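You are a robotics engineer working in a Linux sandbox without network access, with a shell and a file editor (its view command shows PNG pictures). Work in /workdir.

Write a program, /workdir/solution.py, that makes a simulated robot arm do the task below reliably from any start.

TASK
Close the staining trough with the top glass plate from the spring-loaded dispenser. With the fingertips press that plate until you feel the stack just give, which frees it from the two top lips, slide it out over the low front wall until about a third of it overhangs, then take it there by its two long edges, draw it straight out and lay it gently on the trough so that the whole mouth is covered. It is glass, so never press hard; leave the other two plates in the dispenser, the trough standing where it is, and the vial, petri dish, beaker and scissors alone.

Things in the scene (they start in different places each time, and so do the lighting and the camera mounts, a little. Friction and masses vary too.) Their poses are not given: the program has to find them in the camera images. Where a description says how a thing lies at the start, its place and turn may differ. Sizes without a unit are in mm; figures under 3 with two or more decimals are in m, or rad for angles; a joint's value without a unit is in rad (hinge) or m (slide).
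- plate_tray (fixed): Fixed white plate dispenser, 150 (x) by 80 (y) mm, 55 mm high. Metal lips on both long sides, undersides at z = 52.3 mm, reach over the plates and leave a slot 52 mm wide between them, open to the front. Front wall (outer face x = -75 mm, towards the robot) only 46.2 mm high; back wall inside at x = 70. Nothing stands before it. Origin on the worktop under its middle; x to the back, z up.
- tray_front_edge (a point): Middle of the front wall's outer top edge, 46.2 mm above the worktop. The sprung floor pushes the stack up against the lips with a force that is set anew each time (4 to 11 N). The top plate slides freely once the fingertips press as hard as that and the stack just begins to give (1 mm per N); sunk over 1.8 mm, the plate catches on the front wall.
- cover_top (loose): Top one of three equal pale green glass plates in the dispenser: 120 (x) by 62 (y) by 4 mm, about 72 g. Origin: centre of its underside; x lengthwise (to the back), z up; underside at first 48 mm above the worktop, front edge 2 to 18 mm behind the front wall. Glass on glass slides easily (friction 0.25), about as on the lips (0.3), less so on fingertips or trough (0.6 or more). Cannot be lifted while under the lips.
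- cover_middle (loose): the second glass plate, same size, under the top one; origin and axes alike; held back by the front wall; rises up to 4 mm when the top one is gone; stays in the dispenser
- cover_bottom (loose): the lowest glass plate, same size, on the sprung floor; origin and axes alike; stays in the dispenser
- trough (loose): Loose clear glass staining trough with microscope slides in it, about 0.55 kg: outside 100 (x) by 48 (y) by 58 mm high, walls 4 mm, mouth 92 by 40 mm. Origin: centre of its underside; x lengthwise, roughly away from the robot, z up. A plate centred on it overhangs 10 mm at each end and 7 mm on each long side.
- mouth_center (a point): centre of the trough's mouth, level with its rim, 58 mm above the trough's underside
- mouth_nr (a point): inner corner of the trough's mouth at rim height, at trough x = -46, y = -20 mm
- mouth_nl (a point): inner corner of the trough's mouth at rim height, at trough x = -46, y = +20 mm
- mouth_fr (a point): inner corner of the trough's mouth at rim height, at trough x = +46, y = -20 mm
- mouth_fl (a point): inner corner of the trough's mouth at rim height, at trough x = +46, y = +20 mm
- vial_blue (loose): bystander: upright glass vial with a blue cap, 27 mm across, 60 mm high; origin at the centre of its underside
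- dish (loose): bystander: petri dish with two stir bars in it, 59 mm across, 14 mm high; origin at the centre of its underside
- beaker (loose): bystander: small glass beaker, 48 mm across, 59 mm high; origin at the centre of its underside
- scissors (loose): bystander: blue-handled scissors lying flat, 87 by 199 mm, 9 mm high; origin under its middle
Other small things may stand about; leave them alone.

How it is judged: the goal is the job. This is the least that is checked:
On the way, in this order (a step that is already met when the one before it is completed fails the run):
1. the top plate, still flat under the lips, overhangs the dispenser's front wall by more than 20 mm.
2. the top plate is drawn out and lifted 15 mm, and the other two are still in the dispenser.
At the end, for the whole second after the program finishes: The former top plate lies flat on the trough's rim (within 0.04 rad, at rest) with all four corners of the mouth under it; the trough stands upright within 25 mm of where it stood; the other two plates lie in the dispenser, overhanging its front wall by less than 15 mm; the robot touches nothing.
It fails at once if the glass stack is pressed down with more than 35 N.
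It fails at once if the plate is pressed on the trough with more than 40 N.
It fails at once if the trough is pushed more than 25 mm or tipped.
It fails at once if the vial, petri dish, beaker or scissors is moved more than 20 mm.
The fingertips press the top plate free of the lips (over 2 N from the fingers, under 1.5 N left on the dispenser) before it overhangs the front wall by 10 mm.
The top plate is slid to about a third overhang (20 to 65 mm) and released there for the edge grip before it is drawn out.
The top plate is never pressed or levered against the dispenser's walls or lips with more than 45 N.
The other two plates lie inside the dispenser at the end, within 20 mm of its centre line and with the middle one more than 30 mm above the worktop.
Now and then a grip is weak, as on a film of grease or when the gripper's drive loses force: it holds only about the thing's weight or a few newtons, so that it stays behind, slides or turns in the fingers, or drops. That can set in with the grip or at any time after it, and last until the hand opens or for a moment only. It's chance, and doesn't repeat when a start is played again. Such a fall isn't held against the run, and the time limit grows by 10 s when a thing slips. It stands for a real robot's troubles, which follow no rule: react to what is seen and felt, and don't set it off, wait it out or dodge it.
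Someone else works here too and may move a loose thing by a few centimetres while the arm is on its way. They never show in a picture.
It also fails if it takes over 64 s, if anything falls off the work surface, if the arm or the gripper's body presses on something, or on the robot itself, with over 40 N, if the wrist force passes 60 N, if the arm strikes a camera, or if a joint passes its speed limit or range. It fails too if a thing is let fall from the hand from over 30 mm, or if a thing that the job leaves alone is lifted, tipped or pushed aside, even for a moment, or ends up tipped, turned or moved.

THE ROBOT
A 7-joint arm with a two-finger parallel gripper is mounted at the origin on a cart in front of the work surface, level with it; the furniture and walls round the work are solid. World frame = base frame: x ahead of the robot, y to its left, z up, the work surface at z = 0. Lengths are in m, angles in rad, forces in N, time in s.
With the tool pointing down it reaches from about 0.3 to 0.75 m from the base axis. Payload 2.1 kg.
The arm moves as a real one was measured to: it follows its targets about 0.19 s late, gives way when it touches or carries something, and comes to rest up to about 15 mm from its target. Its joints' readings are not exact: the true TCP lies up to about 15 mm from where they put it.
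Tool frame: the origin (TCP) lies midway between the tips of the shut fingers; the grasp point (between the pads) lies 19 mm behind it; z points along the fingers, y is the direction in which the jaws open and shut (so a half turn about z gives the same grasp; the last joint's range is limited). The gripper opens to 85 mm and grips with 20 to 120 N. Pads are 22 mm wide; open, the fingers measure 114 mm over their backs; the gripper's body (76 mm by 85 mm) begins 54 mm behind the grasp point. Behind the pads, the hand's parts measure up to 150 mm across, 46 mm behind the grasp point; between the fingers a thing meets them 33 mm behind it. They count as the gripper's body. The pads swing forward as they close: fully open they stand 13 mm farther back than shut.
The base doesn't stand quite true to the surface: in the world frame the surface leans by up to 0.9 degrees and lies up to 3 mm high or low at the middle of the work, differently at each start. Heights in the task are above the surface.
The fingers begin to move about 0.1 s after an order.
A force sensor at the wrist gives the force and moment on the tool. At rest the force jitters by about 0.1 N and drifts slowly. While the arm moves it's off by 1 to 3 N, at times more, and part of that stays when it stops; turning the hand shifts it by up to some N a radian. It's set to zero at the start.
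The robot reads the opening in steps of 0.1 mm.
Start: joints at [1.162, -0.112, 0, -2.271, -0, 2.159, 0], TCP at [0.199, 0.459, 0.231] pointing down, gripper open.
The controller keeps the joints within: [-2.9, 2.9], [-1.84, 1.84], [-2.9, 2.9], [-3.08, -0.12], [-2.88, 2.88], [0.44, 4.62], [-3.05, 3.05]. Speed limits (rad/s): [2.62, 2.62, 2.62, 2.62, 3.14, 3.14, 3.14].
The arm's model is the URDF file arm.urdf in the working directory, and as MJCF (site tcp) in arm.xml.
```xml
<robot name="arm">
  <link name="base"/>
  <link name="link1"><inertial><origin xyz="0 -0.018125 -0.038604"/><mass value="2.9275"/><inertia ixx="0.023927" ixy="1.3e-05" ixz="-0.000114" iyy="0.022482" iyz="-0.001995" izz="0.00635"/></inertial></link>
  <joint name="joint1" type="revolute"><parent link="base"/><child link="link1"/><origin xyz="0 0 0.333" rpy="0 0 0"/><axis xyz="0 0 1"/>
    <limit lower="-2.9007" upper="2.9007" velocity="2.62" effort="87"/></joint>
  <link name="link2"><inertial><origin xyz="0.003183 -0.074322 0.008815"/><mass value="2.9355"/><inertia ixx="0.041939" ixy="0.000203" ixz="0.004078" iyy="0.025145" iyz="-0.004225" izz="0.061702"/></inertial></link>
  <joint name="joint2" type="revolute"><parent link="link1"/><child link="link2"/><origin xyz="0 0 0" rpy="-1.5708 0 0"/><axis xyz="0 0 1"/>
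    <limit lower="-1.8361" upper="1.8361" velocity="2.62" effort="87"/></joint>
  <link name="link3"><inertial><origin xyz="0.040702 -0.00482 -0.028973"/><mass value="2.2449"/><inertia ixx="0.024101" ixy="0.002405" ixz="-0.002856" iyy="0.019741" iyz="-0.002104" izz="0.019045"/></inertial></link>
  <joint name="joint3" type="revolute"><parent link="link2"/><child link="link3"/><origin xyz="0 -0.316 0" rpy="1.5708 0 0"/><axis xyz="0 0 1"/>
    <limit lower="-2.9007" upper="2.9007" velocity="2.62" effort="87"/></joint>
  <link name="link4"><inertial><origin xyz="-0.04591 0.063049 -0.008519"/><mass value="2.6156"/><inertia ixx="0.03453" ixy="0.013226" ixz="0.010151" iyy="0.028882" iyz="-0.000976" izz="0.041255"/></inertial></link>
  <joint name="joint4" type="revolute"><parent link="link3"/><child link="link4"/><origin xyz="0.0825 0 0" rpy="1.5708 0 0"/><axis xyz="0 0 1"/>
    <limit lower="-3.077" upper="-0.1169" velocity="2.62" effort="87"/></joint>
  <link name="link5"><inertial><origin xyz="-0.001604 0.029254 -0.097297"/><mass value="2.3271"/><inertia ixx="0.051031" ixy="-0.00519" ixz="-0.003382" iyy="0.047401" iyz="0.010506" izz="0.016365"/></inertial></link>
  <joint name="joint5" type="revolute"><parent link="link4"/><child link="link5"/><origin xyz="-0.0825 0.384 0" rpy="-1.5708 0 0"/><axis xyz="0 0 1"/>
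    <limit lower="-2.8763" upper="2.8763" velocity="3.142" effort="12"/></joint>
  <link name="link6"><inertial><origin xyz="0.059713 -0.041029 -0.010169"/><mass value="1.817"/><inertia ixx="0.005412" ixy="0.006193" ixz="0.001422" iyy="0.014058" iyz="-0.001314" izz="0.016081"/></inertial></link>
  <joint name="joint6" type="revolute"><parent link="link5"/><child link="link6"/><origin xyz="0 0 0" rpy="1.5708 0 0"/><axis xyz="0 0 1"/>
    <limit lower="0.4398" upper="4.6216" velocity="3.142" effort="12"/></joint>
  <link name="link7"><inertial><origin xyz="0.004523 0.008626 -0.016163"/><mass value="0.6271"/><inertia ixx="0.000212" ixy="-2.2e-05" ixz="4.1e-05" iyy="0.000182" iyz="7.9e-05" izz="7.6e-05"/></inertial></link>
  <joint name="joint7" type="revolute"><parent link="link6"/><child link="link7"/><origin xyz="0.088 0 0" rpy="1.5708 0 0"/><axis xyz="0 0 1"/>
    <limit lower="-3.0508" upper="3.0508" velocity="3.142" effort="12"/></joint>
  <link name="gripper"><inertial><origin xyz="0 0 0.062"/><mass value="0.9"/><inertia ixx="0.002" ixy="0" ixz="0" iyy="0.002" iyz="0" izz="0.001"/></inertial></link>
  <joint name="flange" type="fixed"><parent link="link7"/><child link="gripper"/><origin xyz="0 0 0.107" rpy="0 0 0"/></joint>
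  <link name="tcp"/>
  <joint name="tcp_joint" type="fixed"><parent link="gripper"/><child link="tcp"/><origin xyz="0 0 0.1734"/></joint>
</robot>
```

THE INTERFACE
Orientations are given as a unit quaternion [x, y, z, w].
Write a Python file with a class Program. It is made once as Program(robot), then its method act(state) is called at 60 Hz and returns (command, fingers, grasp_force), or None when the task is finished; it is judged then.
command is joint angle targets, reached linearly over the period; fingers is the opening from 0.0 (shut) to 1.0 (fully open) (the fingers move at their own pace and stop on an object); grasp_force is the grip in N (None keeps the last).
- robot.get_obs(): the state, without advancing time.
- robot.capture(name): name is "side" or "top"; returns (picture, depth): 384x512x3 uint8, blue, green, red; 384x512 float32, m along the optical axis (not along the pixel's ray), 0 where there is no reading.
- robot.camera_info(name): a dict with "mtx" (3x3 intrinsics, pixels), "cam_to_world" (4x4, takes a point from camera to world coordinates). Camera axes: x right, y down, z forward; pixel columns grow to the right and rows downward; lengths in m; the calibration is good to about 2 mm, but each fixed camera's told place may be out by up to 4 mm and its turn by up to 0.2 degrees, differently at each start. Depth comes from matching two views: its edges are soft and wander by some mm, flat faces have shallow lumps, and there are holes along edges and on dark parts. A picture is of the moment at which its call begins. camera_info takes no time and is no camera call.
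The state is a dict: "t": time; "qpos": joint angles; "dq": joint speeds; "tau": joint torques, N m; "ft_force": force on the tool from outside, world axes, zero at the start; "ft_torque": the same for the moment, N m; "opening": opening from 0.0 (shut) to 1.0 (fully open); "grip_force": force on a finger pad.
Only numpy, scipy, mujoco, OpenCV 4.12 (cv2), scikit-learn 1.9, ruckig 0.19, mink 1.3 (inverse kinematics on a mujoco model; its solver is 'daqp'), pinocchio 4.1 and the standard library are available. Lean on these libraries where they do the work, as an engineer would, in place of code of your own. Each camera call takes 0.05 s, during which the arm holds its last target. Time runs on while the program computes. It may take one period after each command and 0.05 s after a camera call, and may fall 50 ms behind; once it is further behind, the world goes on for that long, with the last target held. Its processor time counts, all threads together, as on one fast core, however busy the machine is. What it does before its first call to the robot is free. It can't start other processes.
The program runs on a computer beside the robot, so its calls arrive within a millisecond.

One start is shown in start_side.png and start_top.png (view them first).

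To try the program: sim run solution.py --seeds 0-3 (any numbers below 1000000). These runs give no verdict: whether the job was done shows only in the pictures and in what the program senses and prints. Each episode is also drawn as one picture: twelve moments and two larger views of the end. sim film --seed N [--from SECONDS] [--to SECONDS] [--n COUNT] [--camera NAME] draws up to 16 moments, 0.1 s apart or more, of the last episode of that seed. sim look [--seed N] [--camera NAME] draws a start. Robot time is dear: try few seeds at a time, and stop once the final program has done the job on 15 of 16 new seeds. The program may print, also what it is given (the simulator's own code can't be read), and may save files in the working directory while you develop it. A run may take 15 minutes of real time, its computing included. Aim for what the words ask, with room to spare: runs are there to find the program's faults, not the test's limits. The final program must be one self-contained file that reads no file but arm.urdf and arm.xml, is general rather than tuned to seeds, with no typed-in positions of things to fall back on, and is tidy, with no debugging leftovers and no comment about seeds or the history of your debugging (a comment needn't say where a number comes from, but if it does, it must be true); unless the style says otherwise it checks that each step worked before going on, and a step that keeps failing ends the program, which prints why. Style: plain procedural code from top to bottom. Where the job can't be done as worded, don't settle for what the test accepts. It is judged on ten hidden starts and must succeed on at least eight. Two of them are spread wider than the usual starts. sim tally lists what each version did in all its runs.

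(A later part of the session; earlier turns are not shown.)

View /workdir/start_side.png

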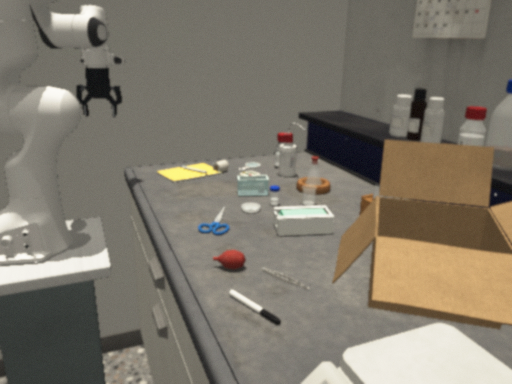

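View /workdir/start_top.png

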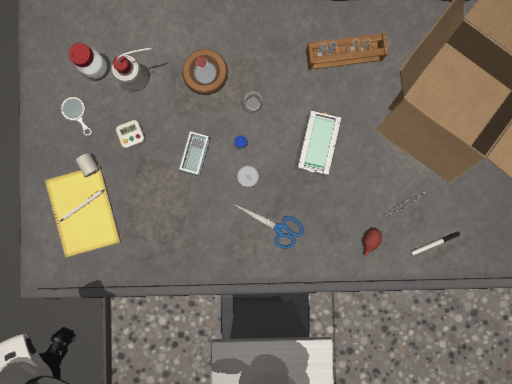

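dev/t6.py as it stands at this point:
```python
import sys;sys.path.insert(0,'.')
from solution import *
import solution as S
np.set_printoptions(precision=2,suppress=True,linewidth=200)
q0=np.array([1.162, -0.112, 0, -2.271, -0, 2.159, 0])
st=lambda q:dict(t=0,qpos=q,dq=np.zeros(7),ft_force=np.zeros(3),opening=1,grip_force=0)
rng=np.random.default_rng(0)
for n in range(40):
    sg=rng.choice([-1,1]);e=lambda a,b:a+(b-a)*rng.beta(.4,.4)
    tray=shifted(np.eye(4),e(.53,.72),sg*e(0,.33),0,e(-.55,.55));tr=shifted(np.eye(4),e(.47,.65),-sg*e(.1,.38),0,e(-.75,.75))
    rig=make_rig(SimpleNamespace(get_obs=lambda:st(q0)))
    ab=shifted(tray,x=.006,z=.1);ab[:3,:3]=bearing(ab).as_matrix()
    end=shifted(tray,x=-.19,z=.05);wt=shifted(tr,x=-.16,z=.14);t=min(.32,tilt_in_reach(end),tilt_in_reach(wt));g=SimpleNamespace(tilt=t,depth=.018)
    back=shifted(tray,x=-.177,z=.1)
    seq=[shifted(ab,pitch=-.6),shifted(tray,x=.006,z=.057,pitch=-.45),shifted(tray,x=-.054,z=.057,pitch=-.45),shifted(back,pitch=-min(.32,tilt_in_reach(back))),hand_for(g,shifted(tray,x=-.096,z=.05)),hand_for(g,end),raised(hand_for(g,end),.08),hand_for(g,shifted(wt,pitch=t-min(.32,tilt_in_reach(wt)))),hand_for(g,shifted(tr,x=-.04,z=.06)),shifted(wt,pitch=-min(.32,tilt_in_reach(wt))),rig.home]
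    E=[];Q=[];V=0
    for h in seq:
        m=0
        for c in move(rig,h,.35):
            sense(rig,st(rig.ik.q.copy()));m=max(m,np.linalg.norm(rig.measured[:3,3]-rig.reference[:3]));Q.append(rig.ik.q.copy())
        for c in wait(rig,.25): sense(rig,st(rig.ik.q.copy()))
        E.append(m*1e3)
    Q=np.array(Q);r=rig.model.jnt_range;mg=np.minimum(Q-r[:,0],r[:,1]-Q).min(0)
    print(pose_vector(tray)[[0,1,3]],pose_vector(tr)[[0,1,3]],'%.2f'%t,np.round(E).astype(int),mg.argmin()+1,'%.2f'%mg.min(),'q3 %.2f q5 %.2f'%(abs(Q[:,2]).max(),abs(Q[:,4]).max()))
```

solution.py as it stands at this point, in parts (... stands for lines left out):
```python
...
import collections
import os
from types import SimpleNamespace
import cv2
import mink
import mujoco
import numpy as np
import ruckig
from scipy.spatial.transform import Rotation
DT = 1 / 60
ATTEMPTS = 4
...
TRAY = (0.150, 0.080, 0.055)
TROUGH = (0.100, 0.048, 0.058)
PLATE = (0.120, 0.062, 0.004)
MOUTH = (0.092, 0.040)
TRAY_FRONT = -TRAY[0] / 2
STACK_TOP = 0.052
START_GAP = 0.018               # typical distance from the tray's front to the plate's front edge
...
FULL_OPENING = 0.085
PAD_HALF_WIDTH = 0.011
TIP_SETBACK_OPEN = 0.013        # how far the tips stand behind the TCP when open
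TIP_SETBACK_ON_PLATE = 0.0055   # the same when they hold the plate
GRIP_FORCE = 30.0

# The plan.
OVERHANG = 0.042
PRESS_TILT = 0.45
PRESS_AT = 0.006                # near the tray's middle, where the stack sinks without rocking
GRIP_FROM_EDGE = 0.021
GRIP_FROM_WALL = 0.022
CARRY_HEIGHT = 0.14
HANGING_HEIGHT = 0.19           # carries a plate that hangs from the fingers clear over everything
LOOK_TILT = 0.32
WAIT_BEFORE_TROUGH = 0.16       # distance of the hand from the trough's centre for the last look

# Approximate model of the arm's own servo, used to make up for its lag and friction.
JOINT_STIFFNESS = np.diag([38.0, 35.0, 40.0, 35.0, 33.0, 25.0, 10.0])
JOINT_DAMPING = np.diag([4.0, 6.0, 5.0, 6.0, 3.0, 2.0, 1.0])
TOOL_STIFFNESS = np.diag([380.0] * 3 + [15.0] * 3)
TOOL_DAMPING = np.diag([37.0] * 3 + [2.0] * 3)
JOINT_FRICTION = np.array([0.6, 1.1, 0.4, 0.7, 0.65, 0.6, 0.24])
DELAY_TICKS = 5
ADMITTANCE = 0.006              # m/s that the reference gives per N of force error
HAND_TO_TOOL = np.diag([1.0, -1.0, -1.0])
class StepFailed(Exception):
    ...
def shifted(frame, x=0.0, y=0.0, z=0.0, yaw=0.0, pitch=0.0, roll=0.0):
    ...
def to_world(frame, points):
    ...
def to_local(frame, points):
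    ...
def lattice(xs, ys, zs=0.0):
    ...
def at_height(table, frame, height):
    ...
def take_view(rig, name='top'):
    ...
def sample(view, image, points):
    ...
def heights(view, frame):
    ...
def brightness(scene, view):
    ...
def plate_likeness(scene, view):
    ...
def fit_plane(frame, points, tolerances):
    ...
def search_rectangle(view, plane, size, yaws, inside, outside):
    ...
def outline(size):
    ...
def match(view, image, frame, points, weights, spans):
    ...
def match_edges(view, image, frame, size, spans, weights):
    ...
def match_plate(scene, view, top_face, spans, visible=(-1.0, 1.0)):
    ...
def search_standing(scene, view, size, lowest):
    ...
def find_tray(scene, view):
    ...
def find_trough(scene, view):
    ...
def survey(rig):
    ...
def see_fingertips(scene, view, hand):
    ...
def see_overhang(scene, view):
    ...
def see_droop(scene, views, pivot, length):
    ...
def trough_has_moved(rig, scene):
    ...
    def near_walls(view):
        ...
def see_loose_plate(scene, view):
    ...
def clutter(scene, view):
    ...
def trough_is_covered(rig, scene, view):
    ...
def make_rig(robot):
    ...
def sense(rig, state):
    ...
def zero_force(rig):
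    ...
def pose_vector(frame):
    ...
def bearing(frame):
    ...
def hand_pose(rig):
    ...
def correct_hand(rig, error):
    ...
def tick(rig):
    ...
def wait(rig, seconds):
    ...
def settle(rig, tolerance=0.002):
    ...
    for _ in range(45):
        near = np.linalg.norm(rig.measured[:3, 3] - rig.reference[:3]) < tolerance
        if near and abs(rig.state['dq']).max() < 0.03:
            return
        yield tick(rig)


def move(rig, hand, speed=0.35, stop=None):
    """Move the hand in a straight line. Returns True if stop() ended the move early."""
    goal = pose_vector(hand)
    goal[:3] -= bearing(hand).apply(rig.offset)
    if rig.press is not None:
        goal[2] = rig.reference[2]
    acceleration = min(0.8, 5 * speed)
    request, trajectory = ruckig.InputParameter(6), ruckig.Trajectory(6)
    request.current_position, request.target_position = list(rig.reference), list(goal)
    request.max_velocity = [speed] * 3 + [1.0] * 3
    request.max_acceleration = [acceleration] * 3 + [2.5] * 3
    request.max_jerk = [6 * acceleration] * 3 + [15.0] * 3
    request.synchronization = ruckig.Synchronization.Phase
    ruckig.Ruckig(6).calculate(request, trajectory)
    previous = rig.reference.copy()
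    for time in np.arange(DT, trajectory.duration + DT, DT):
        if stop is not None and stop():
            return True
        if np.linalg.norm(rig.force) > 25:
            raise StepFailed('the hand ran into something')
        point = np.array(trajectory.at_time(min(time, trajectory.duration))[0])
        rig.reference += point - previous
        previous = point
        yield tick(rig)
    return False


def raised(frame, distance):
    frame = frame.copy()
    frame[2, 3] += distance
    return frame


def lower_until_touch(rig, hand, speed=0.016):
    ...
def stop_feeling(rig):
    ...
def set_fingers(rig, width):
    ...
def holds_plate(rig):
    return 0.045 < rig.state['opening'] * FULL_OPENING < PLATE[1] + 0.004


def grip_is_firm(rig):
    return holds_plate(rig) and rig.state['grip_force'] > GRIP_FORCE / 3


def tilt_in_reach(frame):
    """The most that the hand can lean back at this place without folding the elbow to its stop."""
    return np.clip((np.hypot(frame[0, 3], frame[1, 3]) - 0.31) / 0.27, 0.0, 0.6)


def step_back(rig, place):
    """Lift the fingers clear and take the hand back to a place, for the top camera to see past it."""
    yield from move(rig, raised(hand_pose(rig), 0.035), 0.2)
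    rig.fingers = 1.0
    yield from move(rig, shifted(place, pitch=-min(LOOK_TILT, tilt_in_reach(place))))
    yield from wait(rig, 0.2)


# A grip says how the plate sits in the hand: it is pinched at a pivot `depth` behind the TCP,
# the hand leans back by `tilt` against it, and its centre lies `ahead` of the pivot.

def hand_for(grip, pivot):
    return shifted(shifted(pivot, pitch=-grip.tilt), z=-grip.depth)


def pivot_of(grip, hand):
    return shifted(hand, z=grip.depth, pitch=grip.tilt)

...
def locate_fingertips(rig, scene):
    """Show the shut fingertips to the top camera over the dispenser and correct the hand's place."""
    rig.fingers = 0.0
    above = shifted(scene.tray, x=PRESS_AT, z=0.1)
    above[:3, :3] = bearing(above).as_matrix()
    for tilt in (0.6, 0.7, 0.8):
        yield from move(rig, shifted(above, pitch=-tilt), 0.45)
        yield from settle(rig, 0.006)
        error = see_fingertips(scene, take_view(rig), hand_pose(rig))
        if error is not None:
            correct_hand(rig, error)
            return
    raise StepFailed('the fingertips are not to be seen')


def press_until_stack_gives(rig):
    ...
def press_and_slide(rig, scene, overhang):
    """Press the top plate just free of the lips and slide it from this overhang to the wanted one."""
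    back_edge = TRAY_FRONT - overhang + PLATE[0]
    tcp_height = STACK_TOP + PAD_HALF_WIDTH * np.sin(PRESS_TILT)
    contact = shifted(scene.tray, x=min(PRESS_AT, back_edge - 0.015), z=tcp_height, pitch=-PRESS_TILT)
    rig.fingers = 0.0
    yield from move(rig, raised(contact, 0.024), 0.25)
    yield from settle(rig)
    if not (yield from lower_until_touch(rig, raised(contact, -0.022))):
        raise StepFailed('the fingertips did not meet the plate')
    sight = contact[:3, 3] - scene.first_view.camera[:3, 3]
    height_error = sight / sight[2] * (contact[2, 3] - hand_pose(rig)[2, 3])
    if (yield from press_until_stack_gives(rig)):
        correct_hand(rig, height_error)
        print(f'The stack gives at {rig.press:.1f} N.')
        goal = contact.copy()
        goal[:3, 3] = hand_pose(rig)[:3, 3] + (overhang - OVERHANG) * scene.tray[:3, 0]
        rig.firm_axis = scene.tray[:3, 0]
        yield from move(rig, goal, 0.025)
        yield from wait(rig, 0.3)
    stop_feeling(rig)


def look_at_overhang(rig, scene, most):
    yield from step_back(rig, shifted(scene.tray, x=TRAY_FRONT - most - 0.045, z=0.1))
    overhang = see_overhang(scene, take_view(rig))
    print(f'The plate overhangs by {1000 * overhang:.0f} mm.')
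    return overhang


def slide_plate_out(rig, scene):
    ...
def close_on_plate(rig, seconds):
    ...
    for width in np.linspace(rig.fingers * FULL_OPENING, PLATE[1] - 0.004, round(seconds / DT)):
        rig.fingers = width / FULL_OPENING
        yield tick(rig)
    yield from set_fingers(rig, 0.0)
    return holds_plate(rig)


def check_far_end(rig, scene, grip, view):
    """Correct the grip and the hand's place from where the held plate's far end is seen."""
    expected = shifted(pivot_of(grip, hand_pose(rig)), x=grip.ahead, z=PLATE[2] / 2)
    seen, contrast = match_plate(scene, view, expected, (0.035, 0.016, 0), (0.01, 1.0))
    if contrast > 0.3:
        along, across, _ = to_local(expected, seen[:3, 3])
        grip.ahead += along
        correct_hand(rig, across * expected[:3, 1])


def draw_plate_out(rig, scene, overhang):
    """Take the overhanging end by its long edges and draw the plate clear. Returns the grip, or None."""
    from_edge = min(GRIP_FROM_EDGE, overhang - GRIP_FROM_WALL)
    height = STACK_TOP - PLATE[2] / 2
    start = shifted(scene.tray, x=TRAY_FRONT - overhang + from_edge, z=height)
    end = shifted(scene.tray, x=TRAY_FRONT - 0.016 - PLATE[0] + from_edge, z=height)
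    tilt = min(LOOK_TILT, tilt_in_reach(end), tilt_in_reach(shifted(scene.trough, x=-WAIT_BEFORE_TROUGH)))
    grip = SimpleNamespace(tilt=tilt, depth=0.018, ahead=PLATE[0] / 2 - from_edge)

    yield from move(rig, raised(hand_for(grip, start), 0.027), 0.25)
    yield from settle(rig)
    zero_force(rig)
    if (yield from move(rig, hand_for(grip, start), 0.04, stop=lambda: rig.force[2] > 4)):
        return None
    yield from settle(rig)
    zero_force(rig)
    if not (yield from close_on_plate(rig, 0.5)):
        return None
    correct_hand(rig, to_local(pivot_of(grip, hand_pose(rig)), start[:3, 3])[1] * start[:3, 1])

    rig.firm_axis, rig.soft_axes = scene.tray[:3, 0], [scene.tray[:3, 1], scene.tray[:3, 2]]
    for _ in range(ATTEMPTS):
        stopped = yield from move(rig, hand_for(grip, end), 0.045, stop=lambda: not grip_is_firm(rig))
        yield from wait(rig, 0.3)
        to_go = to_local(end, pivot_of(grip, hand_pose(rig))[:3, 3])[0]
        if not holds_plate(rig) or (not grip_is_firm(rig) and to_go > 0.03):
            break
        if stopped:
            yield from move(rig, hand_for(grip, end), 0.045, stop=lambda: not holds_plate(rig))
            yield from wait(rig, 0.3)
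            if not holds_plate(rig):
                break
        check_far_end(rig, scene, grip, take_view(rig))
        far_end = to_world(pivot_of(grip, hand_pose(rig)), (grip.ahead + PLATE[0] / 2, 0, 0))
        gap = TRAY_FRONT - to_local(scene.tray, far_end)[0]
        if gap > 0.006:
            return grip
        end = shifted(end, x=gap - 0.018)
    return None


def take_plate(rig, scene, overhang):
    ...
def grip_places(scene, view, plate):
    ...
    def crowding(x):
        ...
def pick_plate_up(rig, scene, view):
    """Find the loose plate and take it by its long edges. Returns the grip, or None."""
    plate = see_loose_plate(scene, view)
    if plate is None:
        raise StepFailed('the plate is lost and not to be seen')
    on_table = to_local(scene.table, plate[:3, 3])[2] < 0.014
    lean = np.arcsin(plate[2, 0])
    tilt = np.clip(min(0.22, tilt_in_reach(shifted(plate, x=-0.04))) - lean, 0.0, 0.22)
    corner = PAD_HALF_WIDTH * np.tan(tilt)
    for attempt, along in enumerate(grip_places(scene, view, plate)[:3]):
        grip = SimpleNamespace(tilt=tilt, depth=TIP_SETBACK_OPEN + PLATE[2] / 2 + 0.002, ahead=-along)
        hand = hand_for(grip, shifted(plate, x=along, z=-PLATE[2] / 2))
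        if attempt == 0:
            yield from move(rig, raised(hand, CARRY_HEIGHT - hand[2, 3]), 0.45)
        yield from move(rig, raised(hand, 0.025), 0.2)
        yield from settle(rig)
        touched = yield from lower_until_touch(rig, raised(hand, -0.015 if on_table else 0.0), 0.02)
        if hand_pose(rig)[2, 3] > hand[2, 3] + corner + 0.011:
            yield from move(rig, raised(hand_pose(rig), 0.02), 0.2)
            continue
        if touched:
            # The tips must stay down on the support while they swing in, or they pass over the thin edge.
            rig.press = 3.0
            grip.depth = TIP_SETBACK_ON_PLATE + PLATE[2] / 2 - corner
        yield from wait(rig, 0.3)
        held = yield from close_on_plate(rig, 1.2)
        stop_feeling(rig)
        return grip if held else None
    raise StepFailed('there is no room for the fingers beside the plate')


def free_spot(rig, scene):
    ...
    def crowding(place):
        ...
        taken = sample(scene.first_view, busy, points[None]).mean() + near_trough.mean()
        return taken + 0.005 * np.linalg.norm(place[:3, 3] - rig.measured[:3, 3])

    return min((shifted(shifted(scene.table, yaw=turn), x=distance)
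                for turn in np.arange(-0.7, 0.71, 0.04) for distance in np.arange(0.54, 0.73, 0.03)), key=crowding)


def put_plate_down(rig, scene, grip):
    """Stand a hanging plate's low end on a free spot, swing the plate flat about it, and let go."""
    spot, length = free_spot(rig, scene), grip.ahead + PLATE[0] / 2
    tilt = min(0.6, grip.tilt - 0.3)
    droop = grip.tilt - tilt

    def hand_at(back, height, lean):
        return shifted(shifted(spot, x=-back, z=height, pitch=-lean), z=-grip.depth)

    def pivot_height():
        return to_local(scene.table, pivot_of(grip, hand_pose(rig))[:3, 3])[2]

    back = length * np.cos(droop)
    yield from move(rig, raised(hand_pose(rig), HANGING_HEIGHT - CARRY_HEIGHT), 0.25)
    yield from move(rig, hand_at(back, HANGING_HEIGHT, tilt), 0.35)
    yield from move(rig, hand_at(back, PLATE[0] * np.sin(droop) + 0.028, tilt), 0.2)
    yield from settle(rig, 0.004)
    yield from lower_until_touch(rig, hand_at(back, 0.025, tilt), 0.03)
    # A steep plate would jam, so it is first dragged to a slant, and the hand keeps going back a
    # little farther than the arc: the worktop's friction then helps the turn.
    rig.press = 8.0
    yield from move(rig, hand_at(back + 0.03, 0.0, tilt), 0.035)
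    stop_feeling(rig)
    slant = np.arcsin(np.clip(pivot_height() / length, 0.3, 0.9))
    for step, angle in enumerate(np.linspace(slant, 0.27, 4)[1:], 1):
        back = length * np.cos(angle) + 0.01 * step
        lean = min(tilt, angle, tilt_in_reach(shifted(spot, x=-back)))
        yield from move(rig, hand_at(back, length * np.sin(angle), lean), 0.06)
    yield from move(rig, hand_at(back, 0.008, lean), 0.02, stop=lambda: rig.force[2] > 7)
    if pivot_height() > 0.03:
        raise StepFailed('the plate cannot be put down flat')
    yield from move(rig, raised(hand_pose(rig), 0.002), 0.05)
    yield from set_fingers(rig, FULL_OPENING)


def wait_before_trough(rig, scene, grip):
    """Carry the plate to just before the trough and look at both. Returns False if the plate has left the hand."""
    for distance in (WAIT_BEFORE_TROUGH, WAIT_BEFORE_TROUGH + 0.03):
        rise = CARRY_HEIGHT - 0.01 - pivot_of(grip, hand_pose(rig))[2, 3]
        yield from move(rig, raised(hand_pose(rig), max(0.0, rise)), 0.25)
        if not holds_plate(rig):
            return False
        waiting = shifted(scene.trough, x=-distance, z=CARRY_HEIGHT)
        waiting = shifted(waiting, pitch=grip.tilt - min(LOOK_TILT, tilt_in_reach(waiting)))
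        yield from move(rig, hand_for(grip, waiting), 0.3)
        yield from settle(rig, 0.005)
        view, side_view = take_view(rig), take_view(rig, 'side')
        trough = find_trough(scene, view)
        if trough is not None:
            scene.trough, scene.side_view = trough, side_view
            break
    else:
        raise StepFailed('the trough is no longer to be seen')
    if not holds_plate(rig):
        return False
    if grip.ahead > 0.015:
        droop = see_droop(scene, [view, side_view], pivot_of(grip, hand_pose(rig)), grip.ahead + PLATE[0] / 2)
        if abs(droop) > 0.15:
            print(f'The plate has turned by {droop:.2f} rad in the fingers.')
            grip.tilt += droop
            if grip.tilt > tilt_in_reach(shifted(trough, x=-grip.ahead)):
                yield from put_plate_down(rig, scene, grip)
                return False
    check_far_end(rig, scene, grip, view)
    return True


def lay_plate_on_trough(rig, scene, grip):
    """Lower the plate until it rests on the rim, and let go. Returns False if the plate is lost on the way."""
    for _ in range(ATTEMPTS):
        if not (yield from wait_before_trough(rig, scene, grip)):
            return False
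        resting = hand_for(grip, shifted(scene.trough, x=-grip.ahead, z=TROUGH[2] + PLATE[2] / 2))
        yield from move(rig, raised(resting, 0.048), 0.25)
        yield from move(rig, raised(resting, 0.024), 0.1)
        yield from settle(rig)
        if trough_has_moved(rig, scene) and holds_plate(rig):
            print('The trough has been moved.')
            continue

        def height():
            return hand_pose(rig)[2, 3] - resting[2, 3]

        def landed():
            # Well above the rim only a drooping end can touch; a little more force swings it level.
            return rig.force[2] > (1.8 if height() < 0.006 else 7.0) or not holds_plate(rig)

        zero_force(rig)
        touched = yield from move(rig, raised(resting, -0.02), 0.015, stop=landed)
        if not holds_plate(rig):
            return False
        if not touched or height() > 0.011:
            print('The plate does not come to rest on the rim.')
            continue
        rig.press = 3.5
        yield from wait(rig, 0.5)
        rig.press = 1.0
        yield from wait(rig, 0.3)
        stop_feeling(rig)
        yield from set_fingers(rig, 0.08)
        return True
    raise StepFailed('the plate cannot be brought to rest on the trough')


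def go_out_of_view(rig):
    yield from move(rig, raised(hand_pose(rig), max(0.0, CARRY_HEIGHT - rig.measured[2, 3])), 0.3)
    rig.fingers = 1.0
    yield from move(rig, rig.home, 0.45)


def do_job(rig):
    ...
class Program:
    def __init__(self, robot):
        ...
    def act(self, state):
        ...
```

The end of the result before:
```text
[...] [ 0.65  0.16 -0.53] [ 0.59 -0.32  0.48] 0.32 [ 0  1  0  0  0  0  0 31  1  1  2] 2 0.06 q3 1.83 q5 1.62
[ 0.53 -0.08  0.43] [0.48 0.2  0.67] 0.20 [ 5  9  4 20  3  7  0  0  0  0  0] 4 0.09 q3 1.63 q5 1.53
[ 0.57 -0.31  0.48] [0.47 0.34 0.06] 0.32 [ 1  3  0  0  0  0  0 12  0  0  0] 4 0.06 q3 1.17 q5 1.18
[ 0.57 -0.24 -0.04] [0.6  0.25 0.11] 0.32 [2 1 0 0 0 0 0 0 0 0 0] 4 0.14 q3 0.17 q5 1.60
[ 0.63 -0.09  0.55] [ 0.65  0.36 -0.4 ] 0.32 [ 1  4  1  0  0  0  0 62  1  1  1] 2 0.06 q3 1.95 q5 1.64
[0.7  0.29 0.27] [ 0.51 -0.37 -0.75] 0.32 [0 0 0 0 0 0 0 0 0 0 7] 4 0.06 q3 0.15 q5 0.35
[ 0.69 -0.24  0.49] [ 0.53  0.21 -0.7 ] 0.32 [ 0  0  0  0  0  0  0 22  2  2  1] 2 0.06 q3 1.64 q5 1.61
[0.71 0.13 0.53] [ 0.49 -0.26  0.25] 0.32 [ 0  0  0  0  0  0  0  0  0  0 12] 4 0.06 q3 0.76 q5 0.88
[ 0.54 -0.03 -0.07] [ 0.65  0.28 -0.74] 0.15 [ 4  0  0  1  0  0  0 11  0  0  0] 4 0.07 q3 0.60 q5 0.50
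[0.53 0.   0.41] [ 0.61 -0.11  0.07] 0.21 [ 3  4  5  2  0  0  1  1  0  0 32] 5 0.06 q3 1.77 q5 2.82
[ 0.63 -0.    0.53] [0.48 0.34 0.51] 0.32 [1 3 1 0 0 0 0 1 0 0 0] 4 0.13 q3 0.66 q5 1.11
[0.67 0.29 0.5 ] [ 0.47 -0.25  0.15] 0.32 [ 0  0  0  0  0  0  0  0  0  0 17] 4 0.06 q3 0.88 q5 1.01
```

```bash
cd /workdir; cat > dev/t7.py <<'E'
import sys,pickle,glob;sys.path.insert(0,'.')
from solution import *
np.set_printoptions(precision=2,suppress=True,linewidth=200)
def ik(r,z,t):
    wx=r-.2804*np.sin(t)-.088*np.cos(t);wz=z+.2804*np.cos(t)-.088*np.sin(t)-.333
    a,b=np.hypot(.316,.0825),np.hypot(.384,.0825);d=np.hypot(wx,wz)
    q4=-(np.pi-np.arccos((a*a+b*b-d*d)/2/a/b)+np.arctan2(.0825,.316)+np.arctan2(.0825,.384))
    q2=np.arctan2(wx,wz)-np.arccos((a*a+d*d-b*b)/2/a/d)-np.arctan2(.0825,.316)
    return q2,q4,q2-q4+t
for z in(.035,.125):
    print('z',z)
    for r in np.arange(.33,.7,.04):print('%.2f'%r,*[np.array(ik(r,z,t)) for t in(0,.1,.2,.3,.45,.6)])
for fn in sorted(glob.glob('data/w_*.pkl')):
    L=pickle.load(open(fn,'rb'))[0];Q=np.array([l['qpos'] for l in L]);print(fn,Q.min(0),Q.max(0))
E
python dev/t7.py
```

```text
z 0.035
0.33 [-0.11 -2.94  2.83] [-0.13 -3.03  2.99] [-0.13 -3.1   3.17] [-0.08 -3.16  3.38] [ 0.08 -3.22  3.75] [ 0.36 -3.22  4.19]
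0.37 [-0.02 -2.82  2.8 ] [-0.04 -2.9   2.96] [-0.04 -2.98  3.14] [-0.01 -3.04  3.33] [ 0.11 -3.11  3.67] [ 0.32 -3.13  4.05]
0.41 [ 0.07 -2.7   2.77] [ 0.05 -2.78  2.93] [ 0.04 -2.86  3.1 ] [ 0.06 -2.92  3.29] [ 0.15 -3.    3.6 ] [ 0.31 -3.03  3.94]
0.45 [ 0.15 -2.57  2.72] [ 0.13 -2.65  2.88] [ 0.12 -2.73  3.05] [ 0.13 -2.8   3.23] [ 0.19 -2.88  3.53] [ 0.32 -2.93  3.85]
0.49 [ 0.24 -2.43  2.67] [ 0.21 -2.52  2.83] [ 0.2  -2.61  3.  ] [ 0.2  -2.68  3.18] [ 0.25 -2.76  3.46] [ 0.35 -2.82  3.76]
0.53 [ 0.32 -2.29  2.62] [ 0.29 -2.39  2.78] [ 0.27 -2.48  2.95] [ 0.27 -2.55  3.12] [ 0.3  -2.64  3.4 ] [ 0.38 -2.7   3.68]
0.57 [ 0.41 -2.15  2.56] [ 0.37 -2.25  2.72] [ 0.35 -2.34  2.89] [ 0.34 -2.42  3.06] [ 0.36 -2.52  3.33] [ 0.43 -2.58  3.61]
0.61 [ 0.5  -1.99  2.49] [ 0.46 -2.1   2.66] [ 0.43 -2.2   2.83] [ 0.42 -2.28  3.  ] [ 0.43 -2.38  3.26] [ 0.48 -2.45  3.53]
0.65 [ 0.6  -1.82  2.42] [ 0.55 -1.94  2.59] [ 0.52 -2.04  2.76] [ 0.5  -2.13  2.93] [ 0.5  -2.24  3.19] [ 0.54 -2.32  3.46]
0.69 [ 0.7  -1.63  2.33] [ 0.65 -1.76  2.51] [ 0.61 -1.88  2.68] [ 0.58 -1.98  2.86] [ 0.57 -2.1   3.12] [ 0.6  -2.18  3.38]
z 0.125
0.33 [-0.45 -2.91  2.47] [-0.52 -3.    2.58] [-0.59 -3.09  2.7 ] [-0.64 -3.18  2.83] [-0.68 -3.3   3.07] [-0.58 -3.39  3.41]
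0.37 [-0.31 -2.79  2.48] [-0.37 -2.89  2.61] [-0.42 -2.97  2.75] [-0.46 -3.06  2.9 ] [-0.47 -3.17  3.16] [-0.37 -3.26  3.49]
0.41 [-0.19 -2.67  2.48] [-0.24 -2.76  2.62] [-0.29 -2.85  2.77] [-0.31 -2.94  2.92] [-0.31 -3.05  3.18] [-0.24 -3.13  3.5 ]
0.45 [-0.08 -2.55  2.47] [-0.13 -2.64  2.61] [-0.17 -2.73  2.76] [-0.19 -2.81  2.92] [-0.19 -2.93  3.18] [-0.13 -3.01  3.48]
0.49 [ 0.03 -2.41  2.44] [-0.02 -2.51  2.59] [-0.06 -2.6   2.74] [-0.08 -2.69  2.91] [-0.09 -2.8   3.17] [-0.04 -2.89  3.45]
0.53 [ 0.13 -2.28  2.41] [ 0.08 -2.38  2.56] [ 0.04 -2.47  2.72] [ 0.02 -2.56  2.88] [ 0.01 -2.68  3.14] [ 0.05 -2.77  3.42]
0.57 [ 0.23 -2.13  2.36] [ 0.18 -2.24  2.52] [ 0.14 -2.34  2.68] [ 0.12 -2.43  2.84] [ 0.1  -2.55  3.1 ] [ 0.13 -2.64  3.37]
0.61 [ 0.34 -1.97  2.31] [ 0.28 -2.09  2.47] [ 0.24 -2.19  2.63] [ 0.21 -2.29  2.8 ] [ 0.19 -2.41  3.06] [ 0.21 -2.51  3.32]
0.65 [ 0.45 -1.8   2.25] [ 0.39 -1.93  2.41] [ 0.34 -2.04  2.58] [ 0.31 -2.14  2.75] [ 0.28 -2.27  3.  ] [ 0.3  -2.37  3.27]
0.69 [ 0.57 -1.61  2.17] [ 0.5  -1.75  2.35] [ 0.44 -1.87  2.52] [ 0.41 -1.98  2.69] [ 0.37 -2.12  2.95] [ 0.38 -2.23  3.21]
data/w_587_190.pkl [-0.4  -0.75 -0.77 -3.02 -1.13  2.16 -0.33] [ 1.18  0.5   0.09 -2.2   0.51  3.36  1.97]
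data/w_589_-138.pkl [-0.82 -0.92 -0.04 -3.02 -0.62  2.15 -1.61] [ 1.17  0.4   0.59 -2.09  1.43  3.4   1.43]
data/w_612_-130.pkl [-0.41 -0.36 -0.77 -2.88 -0.74  2.14 -1.14] [ 1.63  0.44  0.3  -2.04  1.21  3.55  1.71]
data/w_625_-64.pkl [-0.72 -0.3  -0.03 -2.83 -0.69  2.13 -1.42] [ 1.16  0.54  1.14 -1.84  1.06  3.36  1.47]
data/w_625_259.pkl [-0.27 -0.58 -0.53 -2.91 -0.83  2.12 -0.2 ] [ 1.16  0.57  0.03 -1.94  0.2   3.29  1.52]
data/w_673_81.pkl [-0.28 -0.49 -0.3  -2.95 -0.92  2.15 -0.35] [ 1.16  0.52  0.09 -2.02  0.43  3.63  1.34]
```

```bash
cd /workdir; python - <<'E'
s=open('solution.py').read()
def rep(a,b):
    global s
    assert s.count(a)==1,a
    s=s.replace(a,b)
def between(a,b,new):
    global s
    i=s.index(a);j=s.index(b,i);s=s[:i]+new+s[j:]
rep("PRESS_TILT = 0.45\n","TILT = 0.22                     # the hand's lean at work; more would bring the wrist near its singularity\n")
s=s.replace("PRESS_TILT","TILT")
rep("LOOK_TILT = 0.32\n","NEAREST = 0.32                  # least distance of the hand from the base axis\n")
between("def move(rig","def raised",'''def move(rig, hand, speed=0.35, stop=None, swing=False):
    """Move the hand in a straight line, or swing it round the base. Returns True if stop() ended the move early."""
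    goal = pose_vector(hand)
    goal[:3] -= bearing(hand).apply(rig.offset)
    if rig.press is not None:
        goal[2] = rig.reference[2]
    start = rig.reference.copy()
    if swing:
        radius = (np.hypot(*start[:2]) + np.hypot(*goal[:2])) / 2
        for end in (start, goal):
            end[:2] = np.hypot(*end[:2]), radius * np.arctan2(end[1], end[0])
    acceleration = min(0.8, 5 * speed)
    request, trajectory = ruckig.InputParameter(6), ruckig.Trajectory(6)
    request.current_position, request.target_position = list(start), list(goal)
    request.max_velocity = [speed] * 3 + [1.0] * 3
    request.max_acceleration = [acceleration] * 3 + [2.5] * 3
    request.max_jerk = [6 * acceleration] * 3 + [15.0] * 3
    request.synchronization = ruckig.Synchronization.Phase
    ruckig.Ruckig(6).calculate(request, trajectory)
    previous = rig.reference.copy()
    for time in np.arange(DT, trajectory.duration + DT, DT):
        if stop is not None and stop():
            return True
        if np.linalg.norm(rig.force) > 25:
            raise StepFailed('the hand ran into something')
        point = np.array(trajectory.at_time(min(time, trajectory.duration))[0])
        if swing:
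            point[:2] = point[0] * np.cos(point[1] / radius), point[0] * np.sin(point[1] / radius)
        rig.reference += point - previous
        previous = point
        yield tick(rig)
    return False


''')
between("def tilt_in_reach","# A grip says",'''def tilt_at(frame):
    """How far the hand leans back at this place; near the base the elbow leaves no room for the full lean."""
    return np.clip((np.hypot(*frame[:2, 3]) - 0.31) / 0.55, 0.0, TILT)


def within_reach(frame):
    frame = frame.copy()
    frame[:2, 3] *= max(1.0, NEAREST / np.hypot(*frame[:2, 3]))
    return frame


def step_back(rig, place):
    """Lift the fingers clear and take the hand back to a place, for the top camera to see past it."""
    yield from move(rig, raised(hand_pose(rig), 0.035), 0.2)
    rig.fingers = 1.0
    yield from move(rig, shifted(within_reach(place), pitch=-tilt_at(place)))
    yield from wait(rig, 0.2)


''')
rep("shifted(above, pitch=-tilt), 0.45)","shifted(above, pitch=-tilt), 0.45, swing=True)")
rep("most - 0.045","most - 0.06")
rep("min(LOOK_TILT, tilt_in_reach(end), tilt_in_reach(shifted(scene.trough, x=-WAIT_BEFORE_TROUGH)))","tilt_at(end)")
rep("    tilt = tilt_at(end)\n    grip = SimpleNamespace(tilt=tilt,","    grip = SimpleNamespace(tilt=tilt_at(end),")
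rep("    lean = np.arcsin(plate[2, 0])\n    tilt = np.clip(min(0.22, tilt_in_reach(shifted(plate, x=-0.04))) - lean, 0.0, 0.22)\n","    tilt = np.clip(tilt_at(shifted(plate, x=-0.04)) - np.arcsin(plate[2, 0]), 0.0, TILT)\n")
rep("CARRY_HEIGHT - hand[2, 3]), 0.45)","CARRY_HEIGHT - hand[2, 3]), 0.45, swing=True)")
rep("hand_at(back, HANGING_HEIGHT, tilt), 0.35)","hand_at(back, HANGING_HEIGHT, tilt), 0.35, swing=True)")
rep("min(tilt, angle, tilt_in_reach(shifted(spot, x=-back)))","min(tilt, angle - 0.1)")
rep("rig.home, 0.45)","rig.home, 0.45, swing=True)")
rep("def put_plate_down(rig, scene, grip):","def put_plate_down(rig, scene, grip):")
rep("""    tilt = min(0.6, grip.tilt - 0.3)
    droop = grip.tilt - tilt
""","""    tilt = np.clip(grip.tilt + grip.droop - 0.6, 0.0, 0.6)
    droop = grip.tilt + grip.droop - tilt
""")
rep("depth=0.018, ahead","depth=0.018, droop=0.0, ahead")
rep("+ 0.002, ahead=-along)","+ 0.002, droop=0.0, ahead=-along)")
rep("""# A grip says how the plate sits in the hand: it is pinched at a pivot `depth` behind the TCP,
# the hand leans back by `tilt` against it, and its centre lies `ahead` of the pivot.
""","""# A grip says how the plate sits in the hand: it is pinched at a pivot `depth` behind the TCP,
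# the hand leans back by `tilt` against it, and its centre lies `ahead` of the pivot. If the grip
# has been weak, the plate has since turned down about the pivot by `droop`.
""")
rep("    expected = shifted(pivot_of(grip, hand_pose(rig)), x=grip.ahead, z=PLATE[2] / 2)\n","    pivot = shifted(pivot_of(grip, hand_pose(rig)), pitch=grip.droop)\n    expected = shifted(pivot, x=grip.ahead, z=PLATE[2] / 2)\n")
between("        waiting = shifted(scene.trough, x=-distance","        yield from settle(rig, 0.005)",'''        waiting = within_reach(shifted(scene.trough, x=-distance, z=CARRY_HEIGHT))
        yield from move(rig, hand_for(grip, shifted(waiting, pitch=grip.tilt - tilt_at(waiting))), 0.3, swing=True)
''')
between("        if abs(droop) > 0.15:","    check_far_end(rig, scene, grip, view)",'''        grip.droop = droop if droop > 0.12 else 0.0
        if grip.droop > 0.3:
            print(f'The plate has turned by {droop:.1f} rad in the fingers.')
            yield from put_plate_down(rig, scene, grip)
            return False
''')
rep("""        yield from move(rig, raised(resting, 0.048), 0.25)
        yield from move(rig, raised(resting, 0.024), 0.1)
""","""        clearance = 0.024 + grip.droop * (grip.ahead + TROUGH[0] / 2)
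        yield from move(rig, raised(resting, clearance + 0.024), 0.25)
        yield from move(rig, raised(resting, clearance), 0.1)
""")
open('solution.py','w').write(s)
t=open('dev/t6.py').read()
a=t.index("    end=shifted(tray");b=t.index("    E=[]")
t=t[:a]+'''    end=shifted(tray,x=-.19,z=.05);wt=within_reach(shifted(tr,x=-.16,z=.14));t=tilt_at(end);g=SimpleNamespace(tilt=t,depth=.018)
    back=within_reach(shifted(tray,x=-.192,z=.1))
    seq=[shifted(ab,pitch=-.6),shifted(tray,x=.006,z=.057,pitch=-TILT),shifted(tray,x=-.054,z=.057,pitch=-TILT),shifted(back,pitch=-tilt_at(back)),hand_for(g,shifted(tray,x=-.096,z=.05)),hand_for(g,end),raised(hand_for(g,end),.08),hand_for(g,shifted(wt,pitch=t-tilt_at(wt))),hand_for(g,shifted(tr,x=-.04,z=.06)),shifted(wt,pitch=-tilt_at(wt)),rig.home]
'''+t[b:]
t=t.replace("for h in seq:","for k,h in enumerate(seq):").replace("move(rig,h,.35)","move(rig,h,.35,swing=k in(0,7,10))")
open('dev/t6.py','w').write(t)
E
grep -n "tilt_in_reach\|LOOK_TILT" solution.py; OMP_NUM_THREADS=1 python dev/t6.py
```

```text
[0.72 0.   0.19] [ 0.47 -0.1  -0.72] 0.22 [0 0 0 0 0 0 0 0 0 0 0] 4 0.18 q3 0.02 q5 0.59
[ 0.68  0.33 -0.53] [ 0.57 -0.23  0.65] 0.22 [0 0 0 0 0 0 0 0 0 0 0] 4 0.74 q3 0.11 q5 0.45
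[0.68 0.06 0.46] [ 0.62 -0.33 -0.58] 0.22 [0 0 0 0 0 0 0 0 0 0 0] 4 0.54 q3 0.11 q5 0.47
[0.54 0.   0.5 ] [ 0.65 -0.35 -0.46] 0.14 [0 8 0 0 0 0 0 0 0 0 0] 4 0.23 q3 0.70 q5 0.49
[0.53 0.29 0.37] [ 0.64 -0.36 -0.73] 0.19 [0 0 0 0 0 0 0 0 0 0 0] 4 0.24 q3 0.10 q5 0.33
[ 0.69 -0.09 -0.3 ] [0.55 0.33 0.03] 0.22 [0 0 0 0 0 0 0 0 0 0 0] 4 0.53 q3 0.03 q5 0.32
[ 0.53  0.   -0.54] [ 0.62 -0.14 -0.55] 0.13 [ 0 11  0  0  0  0  0  0  0  0  0] 4 0.22 q3 0.78 q5 0.55
[0.53 0.33 0.55] [ 0.6  -0.38  0.75] 0.22 [0 0 0 0 0 0 0 0 0 0 0] 4 0.27 q3 0.01 q5 0.32
[0.7  0.01 0.35] [ 0.5  -0.18  0.51] 0.22 [0 0 0 0 0 0 0 0 0 0 0] 4 0.43 q3 0.06 q5 0.52
[ 0.56 -0.09 -0.23] [0.48 0.38 0.52] 0.12 [0 0 0 0 0 0 0 0 0 0 0] 4 0.18 q3 0.09 q5 0.17
[ 0.53  0.   -0.45] [ 0.65 -0.38 -0.11] 0.11 [0 9 0 0 0 0 0 0 0 0 0] 4 0.19 q3 0.70 q5 0.50
[0.7  0.02 0.33] [ 0.61 -0.37 -0.72] 0.22 [0 0 0 0 0 0 0 0 0 0 0] 4 0.58 q3 0.05 q5 0.39
[ 0.55 -0.31  0.  ] [0.47 0.38 0.48] 0.22 [0 1 0 0 0 0 0 0 0 0 0] 4 0.34 q3 0.43 q5 0.60
[ 0.54  0.02 -0.54] [ 0.65 -0.38  0.74] 0.15 [ 0 11  0  0  0  0  0 11  0  0  0] 4 0.25 q3 0.80 q5 0.55
[ 0.69 -0.33  0.03] [0.64 0.34 0.37] 0.22 [0 0 0 0 0 0 0 0 0 0 0] 4 0.72 q3 0.02 q5 0.35
[ 0.58 -0.   -0.52] [0.47 0.32 0.27] 0.20 [0 5 0 0 0 0 0 0 0 0 0] 4 0.29 q3 0.62 q5 0.66
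[0.72 0.29 0.29] [ 0.49 -0.1  -0.61] 0.22 [0 0 0 0 0 0 0 0 0 0 0] 4 0.19 q3 0.01 q5 0.49
[ 0.57  0.11 -0.51] [ 0.47 -0.38 -0.47] 0.22 [0 7 0 0 0 0 0 0 0 0 0] 4 0.34 q3 0.75 q5 0.62
[ 0.55 -0.33  0.53] [ 0.57  0.19 -0.74] 0.22 [0 3 0 0 0 0 0 5 0 0 0] 4 0.65 q3 0.76 q5 0.40
[ 0.53  0.09 -0.27] [ 0.49 -0.32  0.72] 0.12 [ 0  8  0  0  0  0  0 46  2  1  2] 2 0.06 q3 2.00 q5 1.66
[ 0.67 -0.25 -0.36] [0.47 0.33 0.49] 0.22 [0 0 0 0 0 0 0 0 0 0 0] 4 0.26 q3 0.01 q5 0.13
[ 0.54  0.03 -0.54] [ 0.63 -0.38 -0.  ] 0.16 [ 0 11  0  0  0  0  0  0  0  0  0] 4 0.27 q3 0.79 q5 0.55
[0.72 0.04 0.54] [ 0.54 -0.13  0.31] 0.22 [0 0 0 0 0 0 0 0 0 0 0] 4 0.34 q3 0.06 q5 0.44
[0.66 0.27 0.52] [ 0.64 -0.38  0.13] 0.22 [0 0 0 0 0 0 0 0 0 0 0] 4 0.57 q3 0.01 q5 0.28
[ 0.64  0.33 -0.25] [ 0.65 -0.11 -0.73] 0.22 [0 0 0 0 0 0 0 0 0 0 0] 4 0.66 q3 0.12 q5 0.41
[ 0.69 -0.06  0.06] [0.47 0.11 0.52] 0.22 [0 0 0 0 0 0 0 0 0 0 0] 4 0.14 q3 0.02 q5 0.46
[ 0.72 -0.02 -0.5 ] [0.62 0.35 0.72] 0.22 [0 0 0 0 0 0 0 0 0 0 0] 4 0.68 q3 0.06 q5 0.41
[ 0.63  0.14 -0.54] [ 0.52 -0.27  0.3 ] 0.22 [ 0  1  0  0  0  0  0 12  0  0  0] 4 0.48 q3 0.92 q5 0.50
[ 0.65  0.16 -0.53] [ 0.59 -0.32  0.48] 0.22 [0 1 0 0 0 0 0 1 0 0 0] 4 0.73 q3 0.36 q5 0.46
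[ 0.53 -0.08  0.43] [0.48 0.2  0.67] 0.16 [ 0 11  0  0  0  0  0  0  0  0  0] 4 0.19 q3 0.80 q5 0.55
[ 0.57 -0.31  0.48] [0.47 0.34 0.06] 0.22 [0 1 0 0 0 0 0 0 0 0 0] 4 0.42 q3 0.58 q5 0.42
[ 0.57 -0.24 -0.04] [0.6  0.25 0.11] 0.22 [0 1 0 0 0 0 0 0 0 0 0] 4 0.35 q3 0.30 q5 0.63
[ 0.63 -0.09  0.55] [ 0.65  0.36 -0.4 ] 0.22 [0 2 0 0 0 0 0 1 0 0 0] 4 0.58 q3 0.54 q5 0.55
[0.7  0.29 0.27] [ 0.51 -0.37 -0.75] 0.22 [0 0 0 0 0 0 0 0 0 0 0] 4 0.42 q3 0.01 q5 0.13
[ 0.69 -0.24  0.49] [ 0.53  0.21 -0.7 ] 0.22 [0 0 0 0 0 0 0 6 0 0 0] 4 0.68 q3 0.88 q5 0.45
[0.71 0.13 0.53] [ 0.49 -0.26  0.25] 0.22 [0 0 0 0 0 0 0 0 0 0 0] 4 0.42 q3 0.04 q5 0.48
[ 0.54 -0.03 -0.07] [ 0.65  0.28 -0.74] 0.07 [0 0 0 0 0 0 0 5 0 0 0] 4 0.13 q3 0.22 q5 0.29
[0.53 0.   0.41] [ 0.61 -0.11  0.07] 0.10 [0 7 0 0 0 0 0 0 0 0 0] 4 0.18 q3 0.64 q5 0.46
[ 0.63 -0.    0.53] [0.48 0.34 0.51] 0.22 [0 1 0 0 0 0 0 0 0 0 0] 4 0.27 q3 0.45 q5 0.61
[0.67 0.29 0.5 ] [ 0.47 -0.25  0.15] 0.22 [0 0 0 0 0 0 0 0 0 0 0] 4 0.32 q3 0.01 q5 0.51
```

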